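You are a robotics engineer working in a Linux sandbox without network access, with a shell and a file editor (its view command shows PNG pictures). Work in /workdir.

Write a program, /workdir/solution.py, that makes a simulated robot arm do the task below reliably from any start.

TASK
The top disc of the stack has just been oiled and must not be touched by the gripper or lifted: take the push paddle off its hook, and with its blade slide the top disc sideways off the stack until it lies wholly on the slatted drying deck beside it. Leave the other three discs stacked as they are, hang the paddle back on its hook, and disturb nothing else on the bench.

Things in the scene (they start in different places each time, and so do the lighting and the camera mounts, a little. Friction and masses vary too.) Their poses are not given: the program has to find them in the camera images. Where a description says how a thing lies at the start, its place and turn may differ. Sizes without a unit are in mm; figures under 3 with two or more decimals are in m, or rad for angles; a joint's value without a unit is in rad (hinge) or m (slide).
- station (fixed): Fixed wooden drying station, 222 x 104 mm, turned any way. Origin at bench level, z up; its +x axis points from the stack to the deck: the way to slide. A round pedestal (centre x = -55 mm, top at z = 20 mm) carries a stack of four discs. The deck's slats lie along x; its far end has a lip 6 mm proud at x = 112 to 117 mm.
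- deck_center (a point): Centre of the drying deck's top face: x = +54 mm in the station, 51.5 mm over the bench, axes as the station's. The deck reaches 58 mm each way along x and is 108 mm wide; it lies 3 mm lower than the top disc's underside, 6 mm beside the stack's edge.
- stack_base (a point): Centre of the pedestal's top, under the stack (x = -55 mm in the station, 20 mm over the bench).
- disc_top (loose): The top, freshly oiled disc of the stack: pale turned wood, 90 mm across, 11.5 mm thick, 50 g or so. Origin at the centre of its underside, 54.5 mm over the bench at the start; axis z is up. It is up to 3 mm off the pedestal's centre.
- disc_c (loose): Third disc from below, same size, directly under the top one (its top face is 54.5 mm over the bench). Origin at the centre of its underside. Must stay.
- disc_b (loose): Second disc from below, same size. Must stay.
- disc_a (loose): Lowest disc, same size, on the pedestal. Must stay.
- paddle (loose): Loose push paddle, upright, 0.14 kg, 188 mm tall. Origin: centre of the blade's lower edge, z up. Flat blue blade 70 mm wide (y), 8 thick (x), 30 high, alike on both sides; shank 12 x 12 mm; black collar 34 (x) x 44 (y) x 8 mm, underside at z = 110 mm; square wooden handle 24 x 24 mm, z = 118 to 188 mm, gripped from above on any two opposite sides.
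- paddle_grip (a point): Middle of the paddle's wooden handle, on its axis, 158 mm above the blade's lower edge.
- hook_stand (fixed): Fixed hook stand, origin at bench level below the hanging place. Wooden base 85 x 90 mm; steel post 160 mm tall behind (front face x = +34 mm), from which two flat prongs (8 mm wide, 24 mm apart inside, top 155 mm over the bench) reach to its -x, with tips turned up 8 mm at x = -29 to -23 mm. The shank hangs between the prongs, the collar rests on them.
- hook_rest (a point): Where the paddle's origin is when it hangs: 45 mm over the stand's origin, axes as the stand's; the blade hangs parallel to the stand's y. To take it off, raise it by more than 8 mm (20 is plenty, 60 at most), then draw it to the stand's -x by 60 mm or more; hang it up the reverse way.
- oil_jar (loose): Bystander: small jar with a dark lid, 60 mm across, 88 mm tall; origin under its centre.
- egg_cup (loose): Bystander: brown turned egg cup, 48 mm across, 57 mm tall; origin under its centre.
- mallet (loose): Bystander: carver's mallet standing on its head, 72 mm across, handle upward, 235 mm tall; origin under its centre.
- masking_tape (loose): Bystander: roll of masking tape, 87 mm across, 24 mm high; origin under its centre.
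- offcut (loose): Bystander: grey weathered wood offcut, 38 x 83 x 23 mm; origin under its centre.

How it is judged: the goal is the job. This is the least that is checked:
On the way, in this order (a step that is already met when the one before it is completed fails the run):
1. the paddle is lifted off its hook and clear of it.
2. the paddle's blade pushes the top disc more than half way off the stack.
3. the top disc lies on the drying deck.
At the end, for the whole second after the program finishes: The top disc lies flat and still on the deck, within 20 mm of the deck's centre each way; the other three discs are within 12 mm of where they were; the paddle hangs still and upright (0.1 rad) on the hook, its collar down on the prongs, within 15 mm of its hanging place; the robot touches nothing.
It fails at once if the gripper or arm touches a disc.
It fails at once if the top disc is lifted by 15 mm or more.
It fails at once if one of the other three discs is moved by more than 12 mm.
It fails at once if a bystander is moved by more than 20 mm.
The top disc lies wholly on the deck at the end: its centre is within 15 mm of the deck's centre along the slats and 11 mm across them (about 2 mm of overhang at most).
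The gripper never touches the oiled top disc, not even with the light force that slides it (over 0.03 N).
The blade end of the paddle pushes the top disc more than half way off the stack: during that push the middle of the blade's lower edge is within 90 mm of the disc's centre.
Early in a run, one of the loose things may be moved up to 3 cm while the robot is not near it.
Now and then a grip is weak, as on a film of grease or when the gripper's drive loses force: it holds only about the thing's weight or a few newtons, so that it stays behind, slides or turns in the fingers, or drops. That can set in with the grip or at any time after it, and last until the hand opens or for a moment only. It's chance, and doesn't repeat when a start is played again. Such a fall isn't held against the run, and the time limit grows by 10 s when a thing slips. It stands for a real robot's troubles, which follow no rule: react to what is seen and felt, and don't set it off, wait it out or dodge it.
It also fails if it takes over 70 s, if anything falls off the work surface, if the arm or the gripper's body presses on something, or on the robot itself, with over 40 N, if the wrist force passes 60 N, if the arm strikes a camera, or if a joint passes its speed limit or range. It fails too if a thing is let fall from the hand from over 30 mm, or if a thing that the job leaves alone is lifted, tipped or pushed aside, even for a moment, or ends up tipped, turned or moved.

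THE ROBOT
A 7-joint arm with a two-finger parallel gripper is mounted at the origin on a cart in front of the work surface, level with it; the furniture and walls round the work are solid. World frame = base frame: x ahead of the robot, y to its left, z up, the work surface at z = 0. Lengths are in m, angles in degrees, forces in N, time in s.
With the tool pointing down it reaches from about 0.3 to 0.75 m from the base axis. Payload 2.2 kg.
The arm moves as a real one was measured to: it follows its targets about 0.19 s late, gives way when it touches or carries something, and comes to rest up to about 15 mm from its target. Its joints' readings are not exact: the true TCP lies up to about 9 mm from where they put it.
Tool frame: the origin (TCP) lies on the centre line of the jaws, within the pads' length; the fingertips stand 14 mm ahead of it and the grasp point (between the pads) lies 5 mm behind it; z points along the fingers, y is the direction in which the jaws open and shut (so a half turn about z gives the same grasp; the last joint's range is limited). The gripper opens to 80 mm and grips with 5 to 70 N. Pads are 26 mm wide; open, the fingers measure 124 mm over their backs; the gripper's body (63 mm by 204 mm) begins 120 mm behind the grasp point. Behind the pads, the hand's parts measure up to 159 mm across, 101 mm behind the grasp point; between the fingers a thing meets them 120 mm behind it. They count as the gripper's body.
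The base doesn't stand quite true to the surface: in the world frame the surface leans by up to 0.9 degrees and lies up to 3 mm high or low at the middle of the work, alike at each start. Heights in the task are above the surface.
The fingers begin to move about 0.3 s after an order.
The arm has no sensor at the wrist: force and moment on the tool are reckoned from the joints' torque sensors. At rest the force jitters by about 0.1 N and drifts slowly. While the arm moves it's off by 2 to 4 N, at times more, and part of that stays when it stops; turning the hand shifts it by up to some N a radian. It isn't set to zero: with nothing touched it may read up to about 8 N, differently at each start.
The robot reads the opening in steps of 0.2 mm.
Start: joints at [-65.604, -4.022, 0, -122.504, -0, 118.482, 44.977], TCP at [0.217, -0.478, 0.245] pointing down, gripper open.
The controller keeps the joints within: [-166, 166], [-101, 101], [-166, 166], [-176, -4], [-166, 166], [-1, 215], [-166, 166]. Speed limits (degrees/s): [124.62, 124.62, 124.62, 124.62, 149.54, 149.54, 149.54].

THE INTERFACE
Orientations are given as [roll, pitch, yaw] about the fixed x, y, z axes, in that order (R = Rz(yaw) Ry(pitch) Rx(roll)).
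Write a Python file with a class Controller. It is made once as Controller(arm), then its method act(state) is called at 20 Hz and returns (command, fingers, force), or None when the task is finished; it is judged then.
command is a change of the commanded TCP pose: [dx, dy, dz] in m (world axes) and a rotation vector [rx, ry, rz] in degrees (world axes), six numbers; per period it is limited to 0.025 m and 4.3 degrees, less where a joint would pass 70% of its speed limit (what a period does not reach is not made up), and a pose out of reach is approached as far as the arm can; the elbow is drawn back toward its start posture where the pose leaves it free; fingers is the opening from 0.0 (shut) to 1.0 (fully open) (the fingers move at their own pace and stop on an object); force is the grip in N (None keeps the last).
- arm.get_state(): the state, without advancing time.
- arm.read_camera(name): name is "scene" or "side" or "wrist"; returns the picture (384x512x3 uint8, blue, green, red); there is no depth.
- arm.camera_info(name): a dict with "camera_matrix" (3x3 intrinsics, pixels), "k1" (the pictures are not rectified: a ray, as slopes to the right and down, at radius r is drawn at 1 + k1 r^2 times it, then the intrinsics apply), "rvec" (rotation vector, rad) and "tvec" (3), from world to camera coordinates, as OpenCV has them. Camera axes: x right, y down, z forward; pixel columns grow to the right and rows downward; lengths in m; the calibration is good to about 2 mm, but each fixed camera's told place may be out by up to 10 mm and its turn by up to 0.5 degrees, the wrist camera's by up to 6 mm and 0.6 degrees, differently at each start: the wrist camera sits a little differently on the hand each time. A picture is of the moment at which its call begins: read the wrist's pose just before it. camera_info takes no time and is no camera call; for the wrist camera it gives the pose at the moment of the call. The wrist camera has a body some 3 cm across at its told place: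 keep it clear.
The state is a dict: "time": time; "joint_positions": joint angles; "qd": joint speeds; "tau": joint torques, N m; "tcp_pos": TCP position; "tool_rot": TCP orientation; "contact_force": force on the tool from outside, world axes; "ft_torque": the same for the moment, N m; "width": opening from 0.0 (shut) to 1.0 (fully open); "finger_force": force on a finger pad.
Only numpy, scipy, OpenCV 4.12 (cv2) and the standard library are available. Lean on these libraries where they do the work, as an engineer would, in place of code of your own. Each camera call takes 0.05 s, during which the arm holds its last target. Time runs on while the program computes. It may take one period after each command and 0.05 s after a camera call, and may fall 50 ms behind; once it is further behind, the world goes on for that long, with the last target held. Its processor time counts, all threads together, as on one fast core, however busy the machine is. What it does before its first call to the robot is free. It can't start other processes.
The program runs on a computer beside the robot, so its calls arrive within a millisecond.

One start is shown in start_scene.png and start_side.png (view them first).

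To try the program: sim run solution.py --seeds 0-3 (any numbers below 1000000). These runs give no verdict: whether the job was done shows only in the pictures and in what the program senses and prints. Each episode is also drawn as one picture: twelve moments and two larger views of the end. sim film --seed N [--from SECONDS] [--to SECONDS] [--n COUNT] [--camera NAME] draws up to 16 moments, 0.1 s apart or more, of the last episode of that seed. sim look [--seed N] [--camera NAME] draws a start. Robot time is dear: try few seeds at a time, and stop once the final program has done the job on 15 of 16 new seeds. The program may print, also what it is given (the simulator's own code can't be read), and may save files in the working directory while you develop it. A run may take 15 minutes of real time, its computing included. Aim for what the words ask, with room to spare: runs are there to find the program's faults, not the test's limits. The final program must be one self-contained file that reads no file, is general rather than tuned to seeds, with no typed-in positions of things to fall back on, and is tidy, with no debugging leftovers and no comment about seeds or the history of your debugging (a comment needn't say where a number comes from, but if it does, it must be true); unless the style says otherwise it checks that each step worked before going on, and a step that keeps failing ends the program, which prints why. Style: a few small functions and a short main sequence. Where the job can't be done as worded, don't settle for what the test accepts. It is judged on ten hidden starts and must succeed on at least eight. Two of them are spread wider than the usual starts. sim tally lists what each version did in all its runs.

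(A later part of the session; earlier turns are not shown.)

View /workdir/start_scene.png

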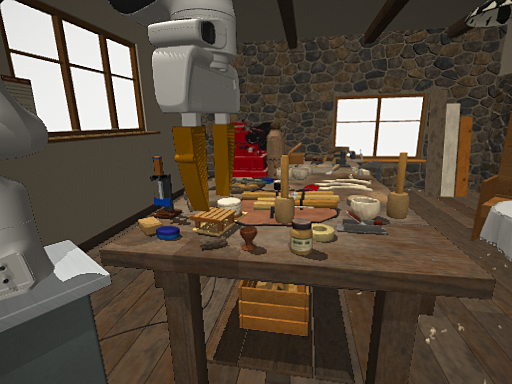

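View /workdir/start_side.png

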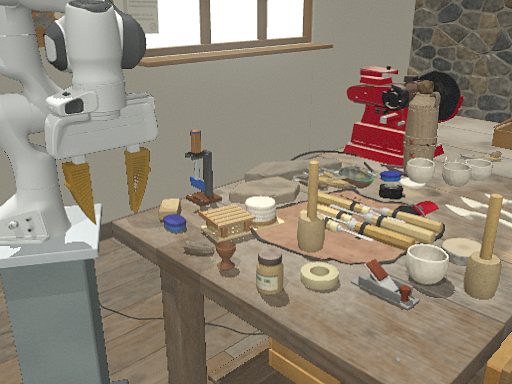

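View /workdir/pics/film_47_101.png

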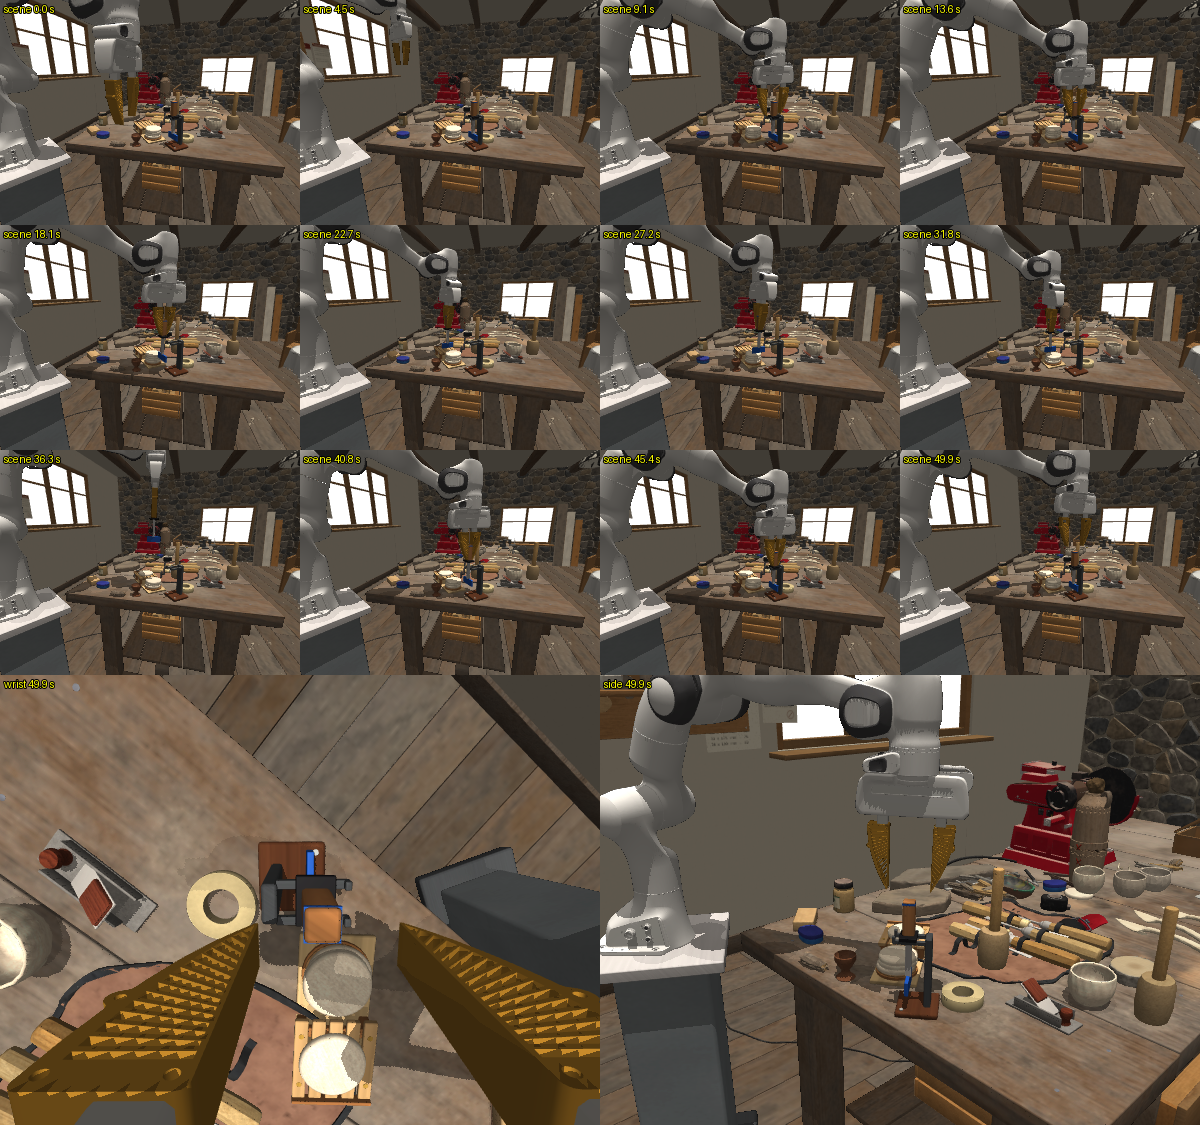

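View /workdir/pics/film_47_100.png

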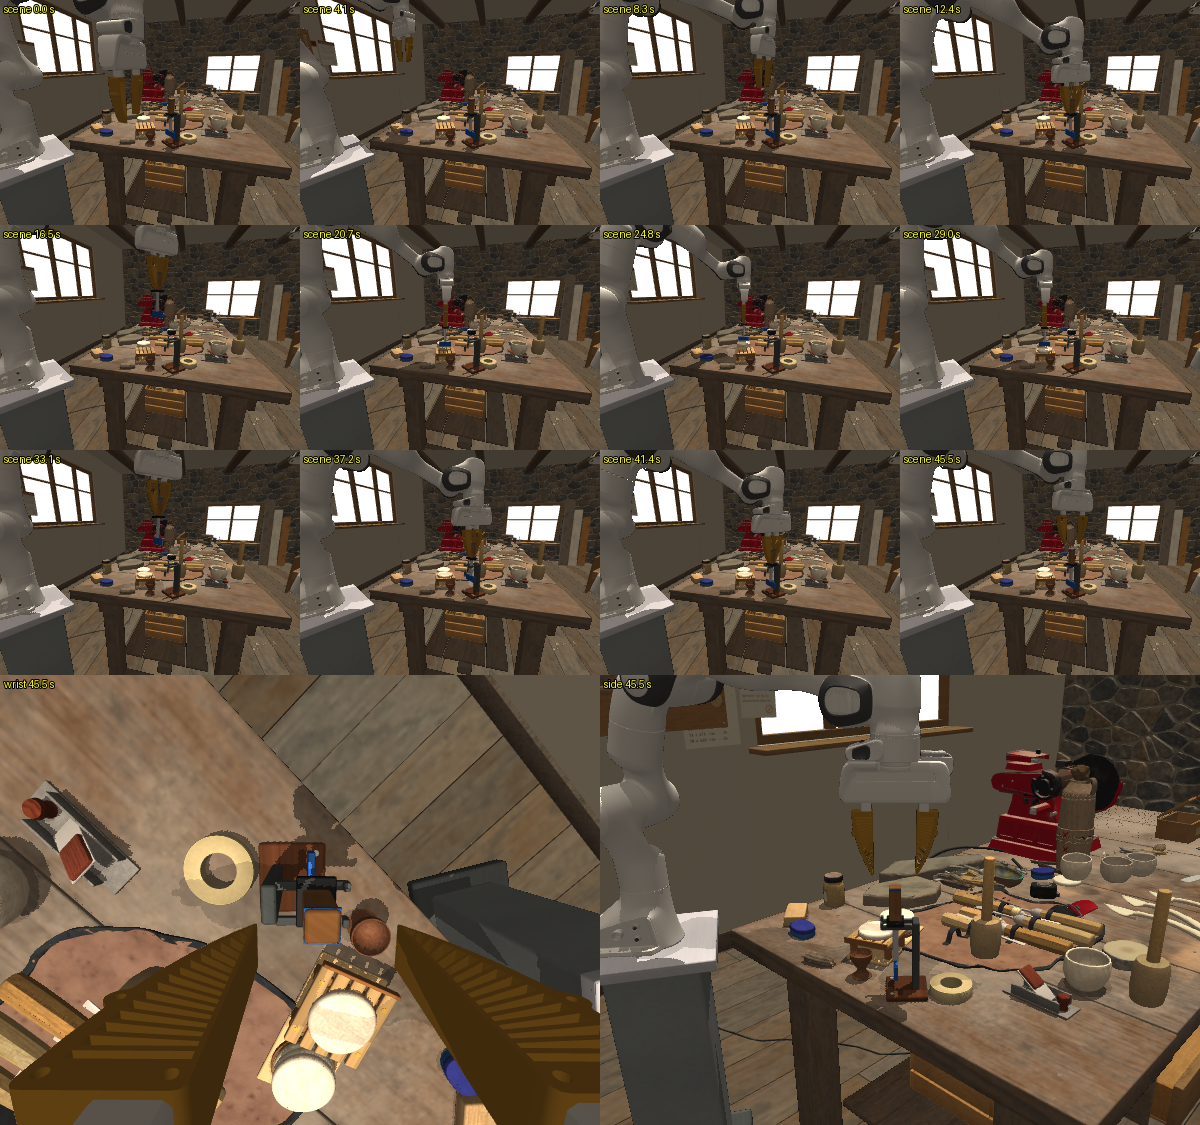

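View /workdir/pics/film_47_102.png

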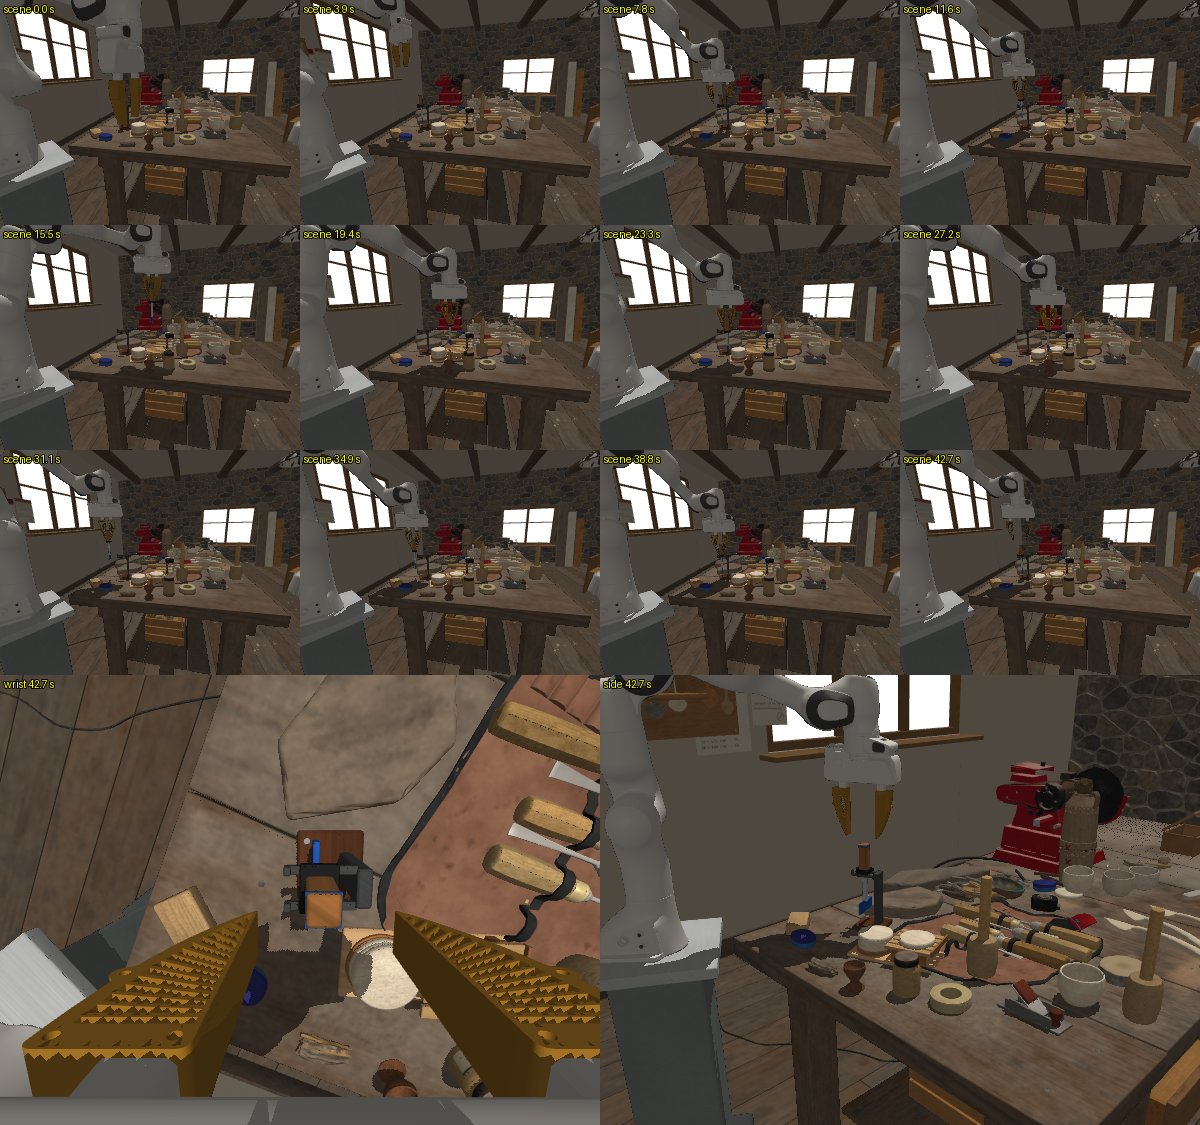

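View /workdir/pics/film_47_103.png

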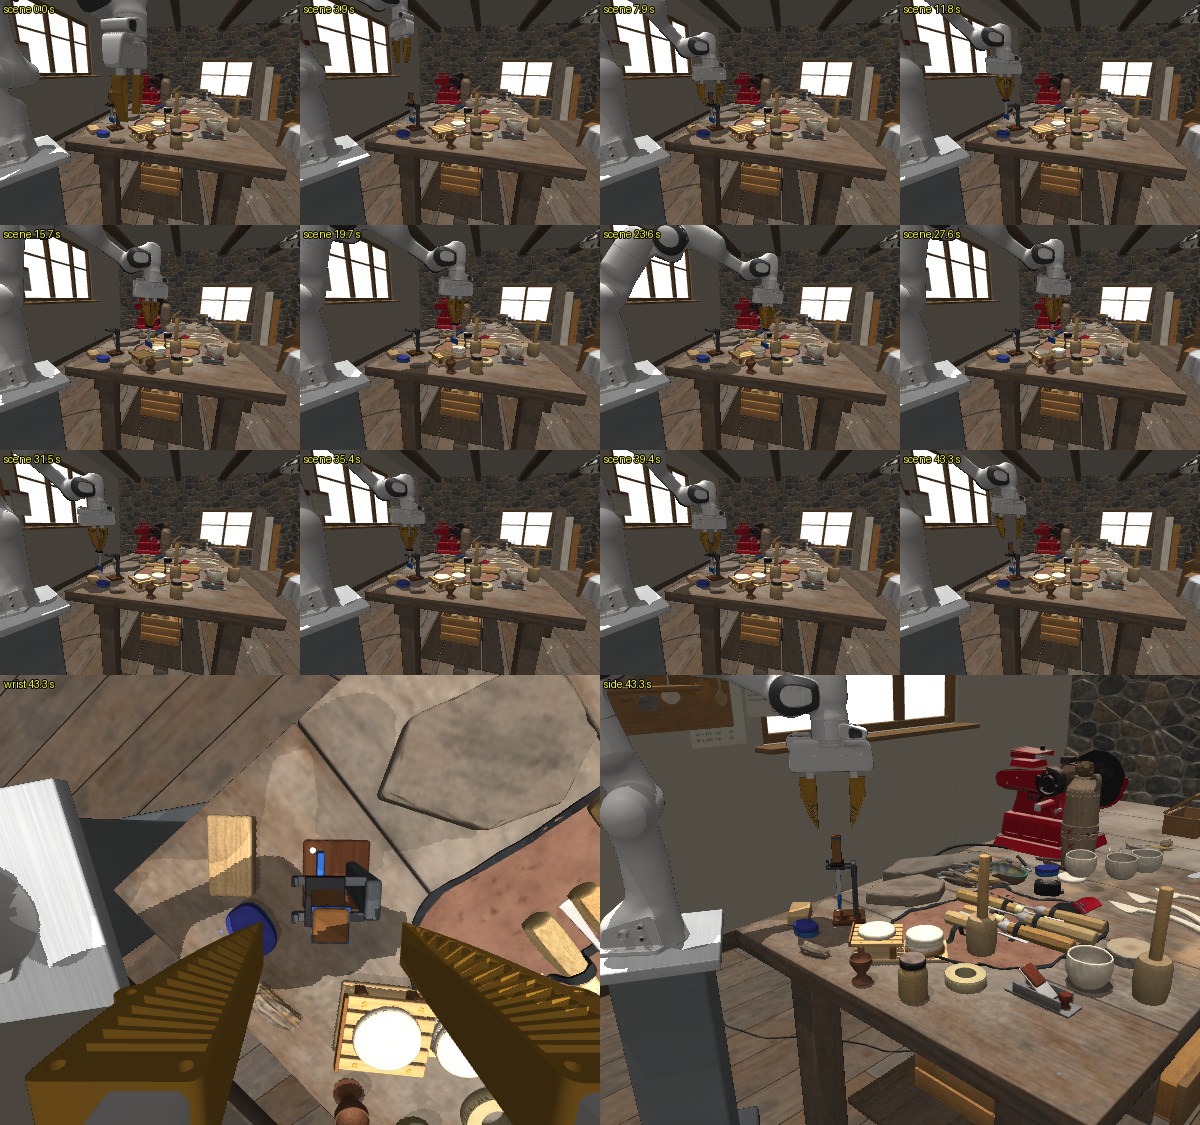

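```bash
cd /workdir && sim run solution.py --seeds 104-107
```

```text
seed 104: ran (46.64 s, 2.64 s of it while the program computed)
  peaks (forces smoothed over 0.04 s; joint_speed as a share of its limit): {'wrist_N': 5.69, 'joint_speed': 0.57}
  printed:
    13.0 s: the grip has lost its force
    13.2 s: the paddle slipped by [ 0.  0. -3.] mm
    19.9 s: gripping afresh
    top disc [ 1. -1.] mm from the deck's centre
    third disc [3. 2.] mm from the pedestal's centre
    paddle [ 2. -0.  2.] mm from its hanging place
seed 105: ran (45.06 s, 2.46 s of it while the program computed)
  peaks (forces smoothed over 0.04 s; joint_speed as a share of its limit): {'wrist_N': 6.14, 'joint_speed': 0.44}
  printed:
    top disc [ 2. -1.] mm from the deck's centre
    third disc [-1. -2.] mm from the pedestal's centre
    paddle [-0. -2.  0.] mm from its hanging place
seed 106: ran (43.6 s, 2.35 s of it while the program computed)
  peaks (forces smoothed over 0.04 s; joint_speed as a share of its limit): {'wrist_N': 5.23, 'joint_speed': 0.69}
  printed:
    top disc [ 2. -2.] mm from the deck's centre
    third disc [-0. -2.] mm from the pedestal's centre
    paddle [ 1. -2.  0.] mm from its hanging place
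seed 107: ran (44.15 s, 2.95 s of it while the program computed)
  peaks (forces smoothed over 0.04 s; joint_speed as a share of its limit): {'wrist_N': 5.87, 'joint_speed': 0.55}
  printed:
    top disc [ 2. -1.] mm from the deck's centre
    third disc [-1. -1.] mm from the pedestal's centre
    paddle [ 1. -1.  1.] mm from its hanging place
seed 104 drawn, picture: /workdir/pics/film_51_104.png
seed 105 drawn, picture: /workdir/pics/film_51_105.png
seed 106 drawn, picture: /workdir/pics/film_51_106.png
seed 107 drawn, picture: /workdir/pics/film_51_107.png
4 run
```

```bash
cd /workdir && sim run solution.py --seeds 108-111
```

```text
seed 108: ran (44.62 s, 2.42 s of it while the program computed)
  peaks (forces smoothed over 0.04 s; joint_speed as a share of its limit): {'wrist_N': 5.18, 'joint_speed': 0.47}
  printed:
    top disc [ 1. -3.] mm from the deck's centre
    third disc [-2. -1.] mm from the pedestal's centre
    paddle [-1. -2. -1.] mm from its hanging place
seed 109: ran (44.72 s, 2.42 s of it while the program computed)
  peaks (forces smoothed over 0.04 s; joint_speed as a share of its limit): {'wrist_N': 5.52, 'joint_speed': 0.47}
  printed:
    top disc [ 1. -3.] mm from the deck's centre
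    third disc [ 0. -1.] mm from the pedestal's centre
    paddle [-1. -3. -0.] mm from its hanging place
seed 110: ran (47.34 s, 2.64 s of it while the program computed)
  peaks (forces smoothed over 0.04 s; joint_speed as a share of its limit): {'wrist_N': 5.65, 'joint_speed': 0.39}
  printed:
    11.6 s: the grip has lost its force
    11.8 s: the paddle slipped by [ -0.  -1. -16.] mm
    13.2 s: gripping afresh
    top disc [ 1. -2.] mm from the deck's centre
    third disc [-2. -2.] mm from the pedestal's centre
    paddle [-0. -5. -1.] mm from its hanging place
seed 111: ran (43.87 s, 2.37 s of it while the program computed)
  peaks (forces smoothed over 0.04 s; joint_speed as a share of its limit): {'wrist_N': 7.41, 'joint_speed': 0.51}
  printed:
    top disc [-1. -0.] mm from the deck's centre
    third disc [-1. -2.] mm from the pedestal's centre
    39.4 s: the paddle slipped by [ 0. -0.  5.] mm
    paddle [ 2. -1.  1.] mm from its hanging place
seed 108 drawn, picture: /workdir/pics/film_55_108.png
seed 109 drawn, picture: /workdir/pics/film_55_109.png
seed 110 drawn, picture: /workdir/pics/film_55_110.png
seed 111 drawn, picture: /workdir/pics/film_55_111.png
4 run
```

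```bash
cd /workdir && sim run solution.py --seeds 112-115; python3 - <<'E'
import cv2,glob,numpy as np
for name,seeds in (('m0',range(104,110)),('m1',range(110,116))):
    ims=[]
    for s in seeds:
        im=cv2.imread(sorted(glob.glob(f'pics/film_*_{s}.png'))[-1])[675:]
        im=cv2.resize(im,None,fx=.8,fy=.8,interpolation=cv2.INTER_AREA); cv2.putText(im,str(s),(10,45),0,1,(0,255,255),2); ims.append(im)
    cv2.imwrite(name+'.png',np.vstack([np.hstack(ims[i:i+2]) for i in (0,2,4)]))
E
```

```text
seed 112: ran (43.27 s, 2.47 s of it while the program computed)
  peaks (forces smoothed over 0.04 s; joint_speed as a share of its limit): {'wrist_N': 6.34, 'joint_speed': 0.54}
  printed:
    top disc [0. 0.] mm from the deck's centre
    third disc [2. 2.] mm from the pedestal's centre
    paddle [-0. -2. -0.] mm from its hanging place
seed 113: ran (50.73 s, 2.48 s of it while the program computed)
  peaks (forces smoothed over 0.04 s; joint_speed as a share of its limit): {'wrist_N': 5.61, 'joint_speed': 0.62}
  printed:
    top disc [9. 0.] mm from the deck's centre
    third disc [-4. -1.] mm from the pedestal's centre
    paddle [-4.  5.  1.] mm from its hanging place
seed 114: ran (48.78 s, 2.67 s of it while the program computed)
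  peaks (forces smoothed over 0.04 s; joint_speed as a share of its limit): {'wrist_N': 6.49, 'joint_speed': 0.57}
  printed:
    10.2 s: the grip has lost its force
    11.4 s: the paddle slipped by [1. 1. 2.] mm
    11.7 s: the paddle slipped by [0. 1. 4.] mm
    11.7 s: gripping afresh
    top disc [ 1. -1.] mm from the deck's centre
    third disc [-1. -0.] mm from the pedestal's centre
    paddle [ 2. -1.  2.] mm from its hanging place
seed 115: ran (49.99 s, 2.64 s of it while the program computed)
  peaks (forces smoothed over 0.04 s; joint_speed as a share of its limit): {'wrist_N': 5.86, 'joint_speed': 0.52}
  printed:
    15.7 s: the grip has lost its force
    16.0 s: the paddle slipped by [ 0.  1. -6.] mm
    22.7 s: gripping afresh
    top disc [ 2. -1.] mm from the deck's centre
    third disc [ 1. -3.] mm from the pedestal's centre
    paddle [ 1. -3. -2.] mm from its hanging place
seed 112 drawn, picture: /workdir/pics/film_59_112.png
seed 113 drawn, picture: /workdir/pics/film_59_113.png
seed 114 drawn, picture: /workdir/pics/film_59_114.png
seed 115 drawn, picture: /workdir/pics/film_59_115.png
4 run
```

View /workdir/m0.png

View /workdir/m1.png

View /workdir/pics/film_59_113.png

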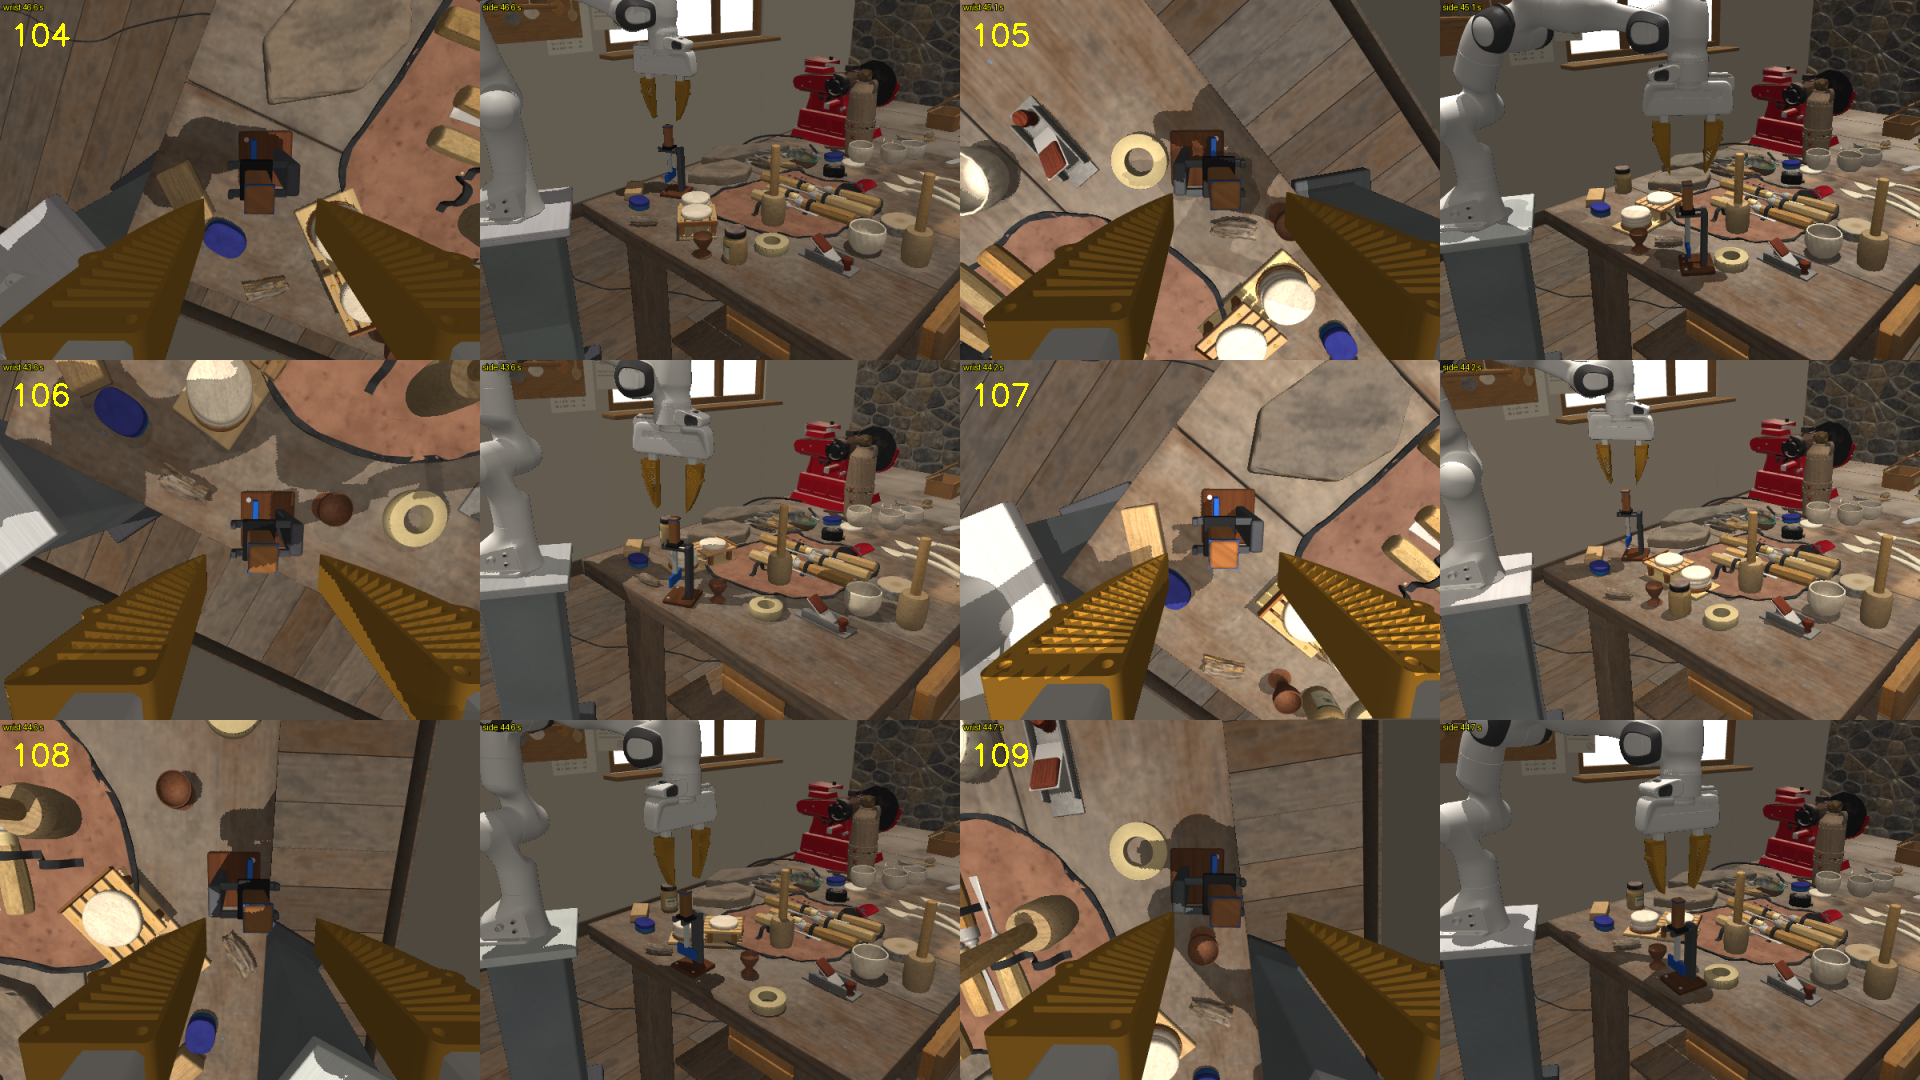

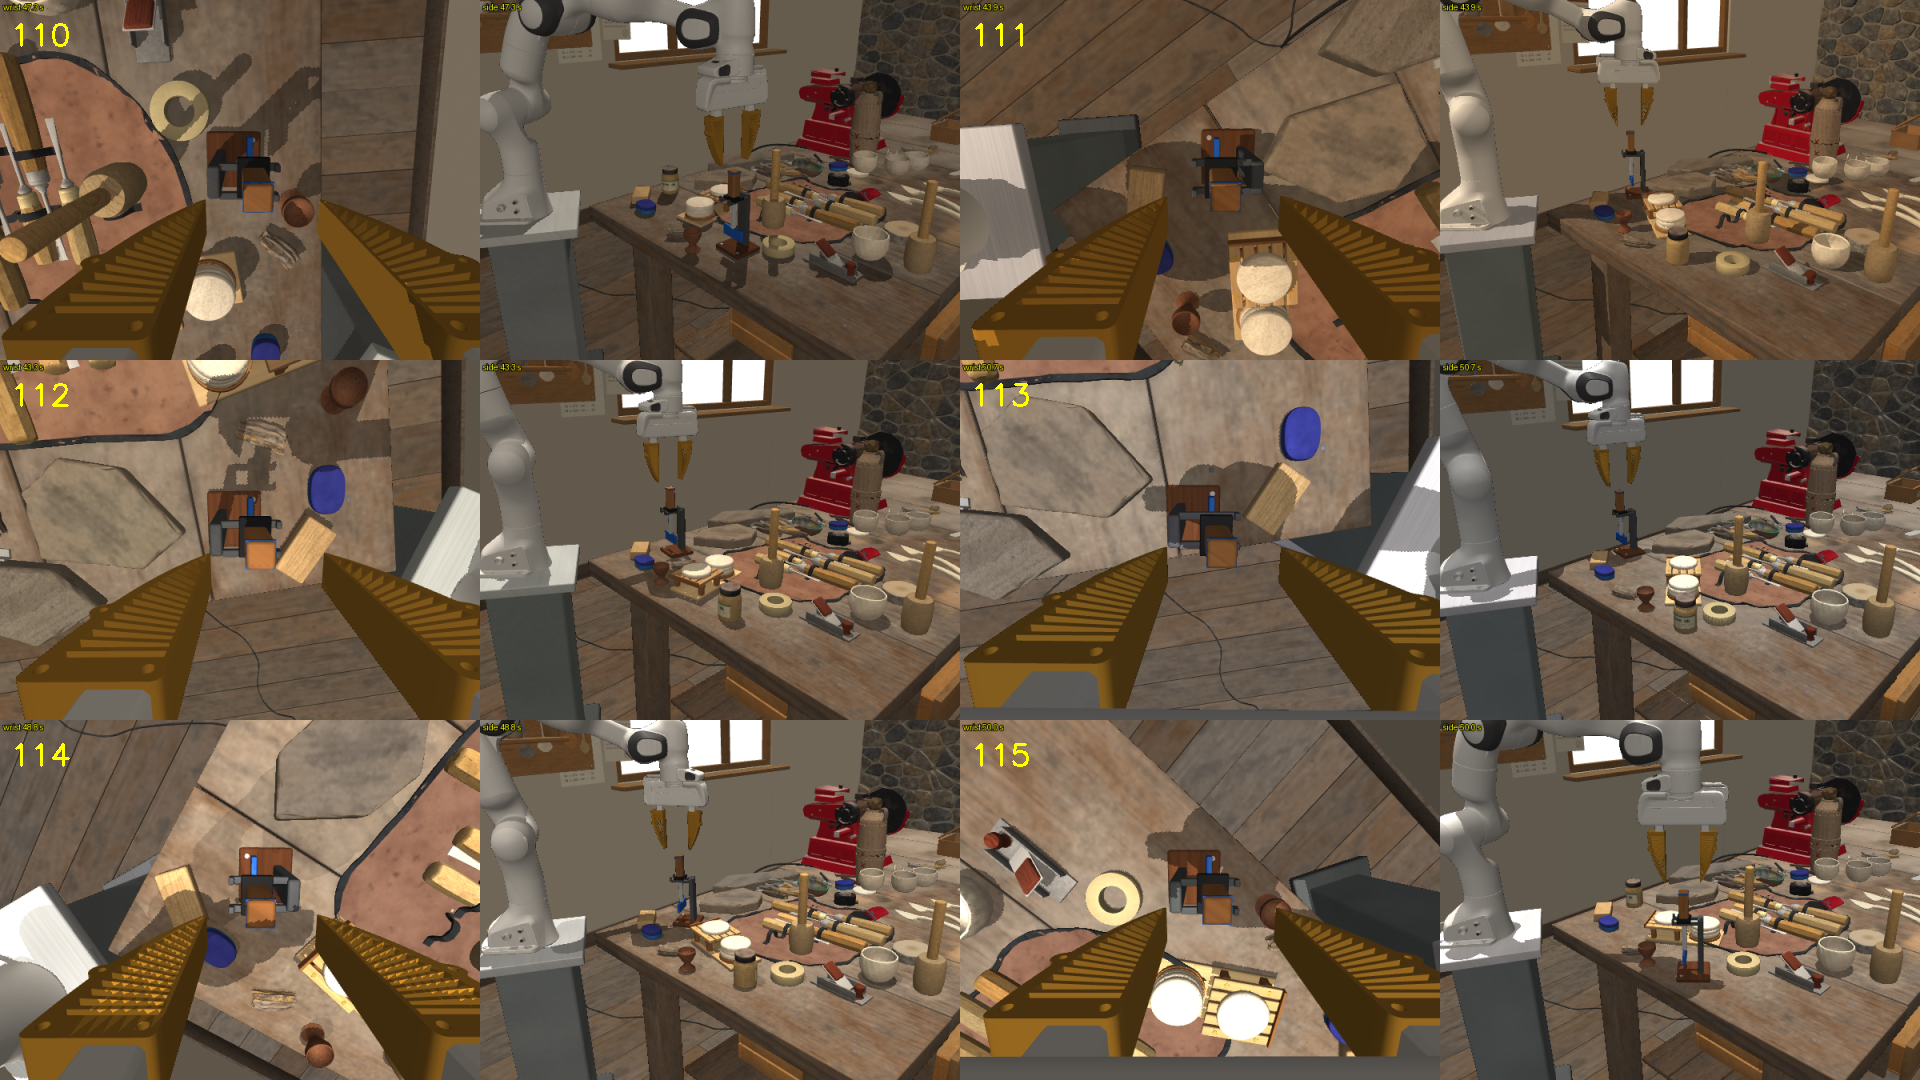

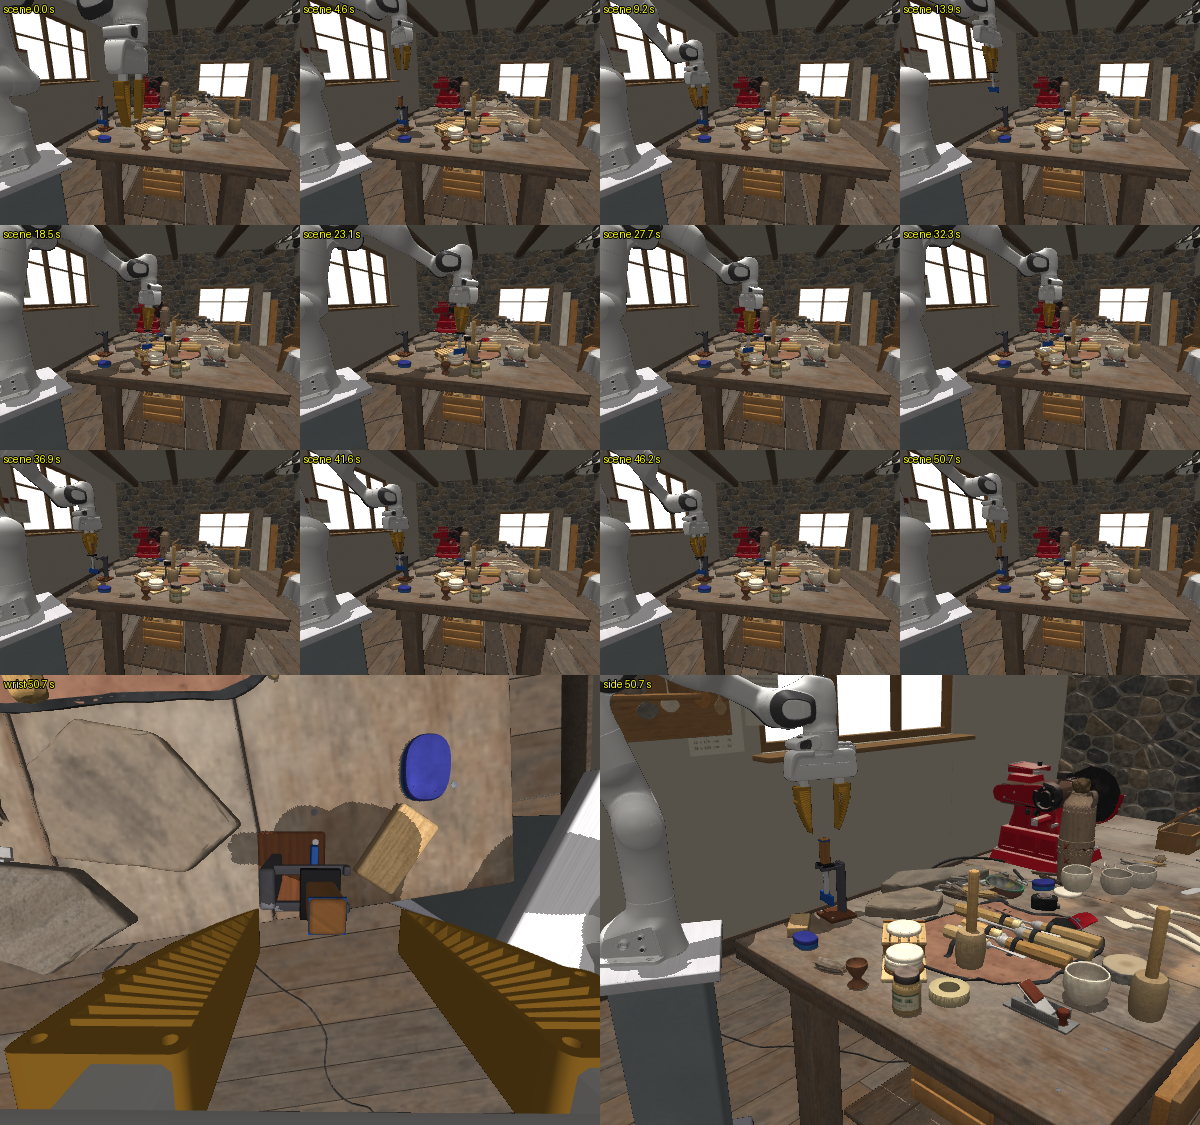

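```bash
cd /workdir && sim film --seed 113 --from 20 --to 33 --n 16 --camera side; sim film --seed 113 --from 20 --to 33 --n 16 --camera wrist
```

```text
picture: /workdir/pics/part_3_113.png
picture: /workdir/pics/part_4_113.png
```

View /workdir/pics/part_3_113.png

View /workdir/pics/part_4_113.png

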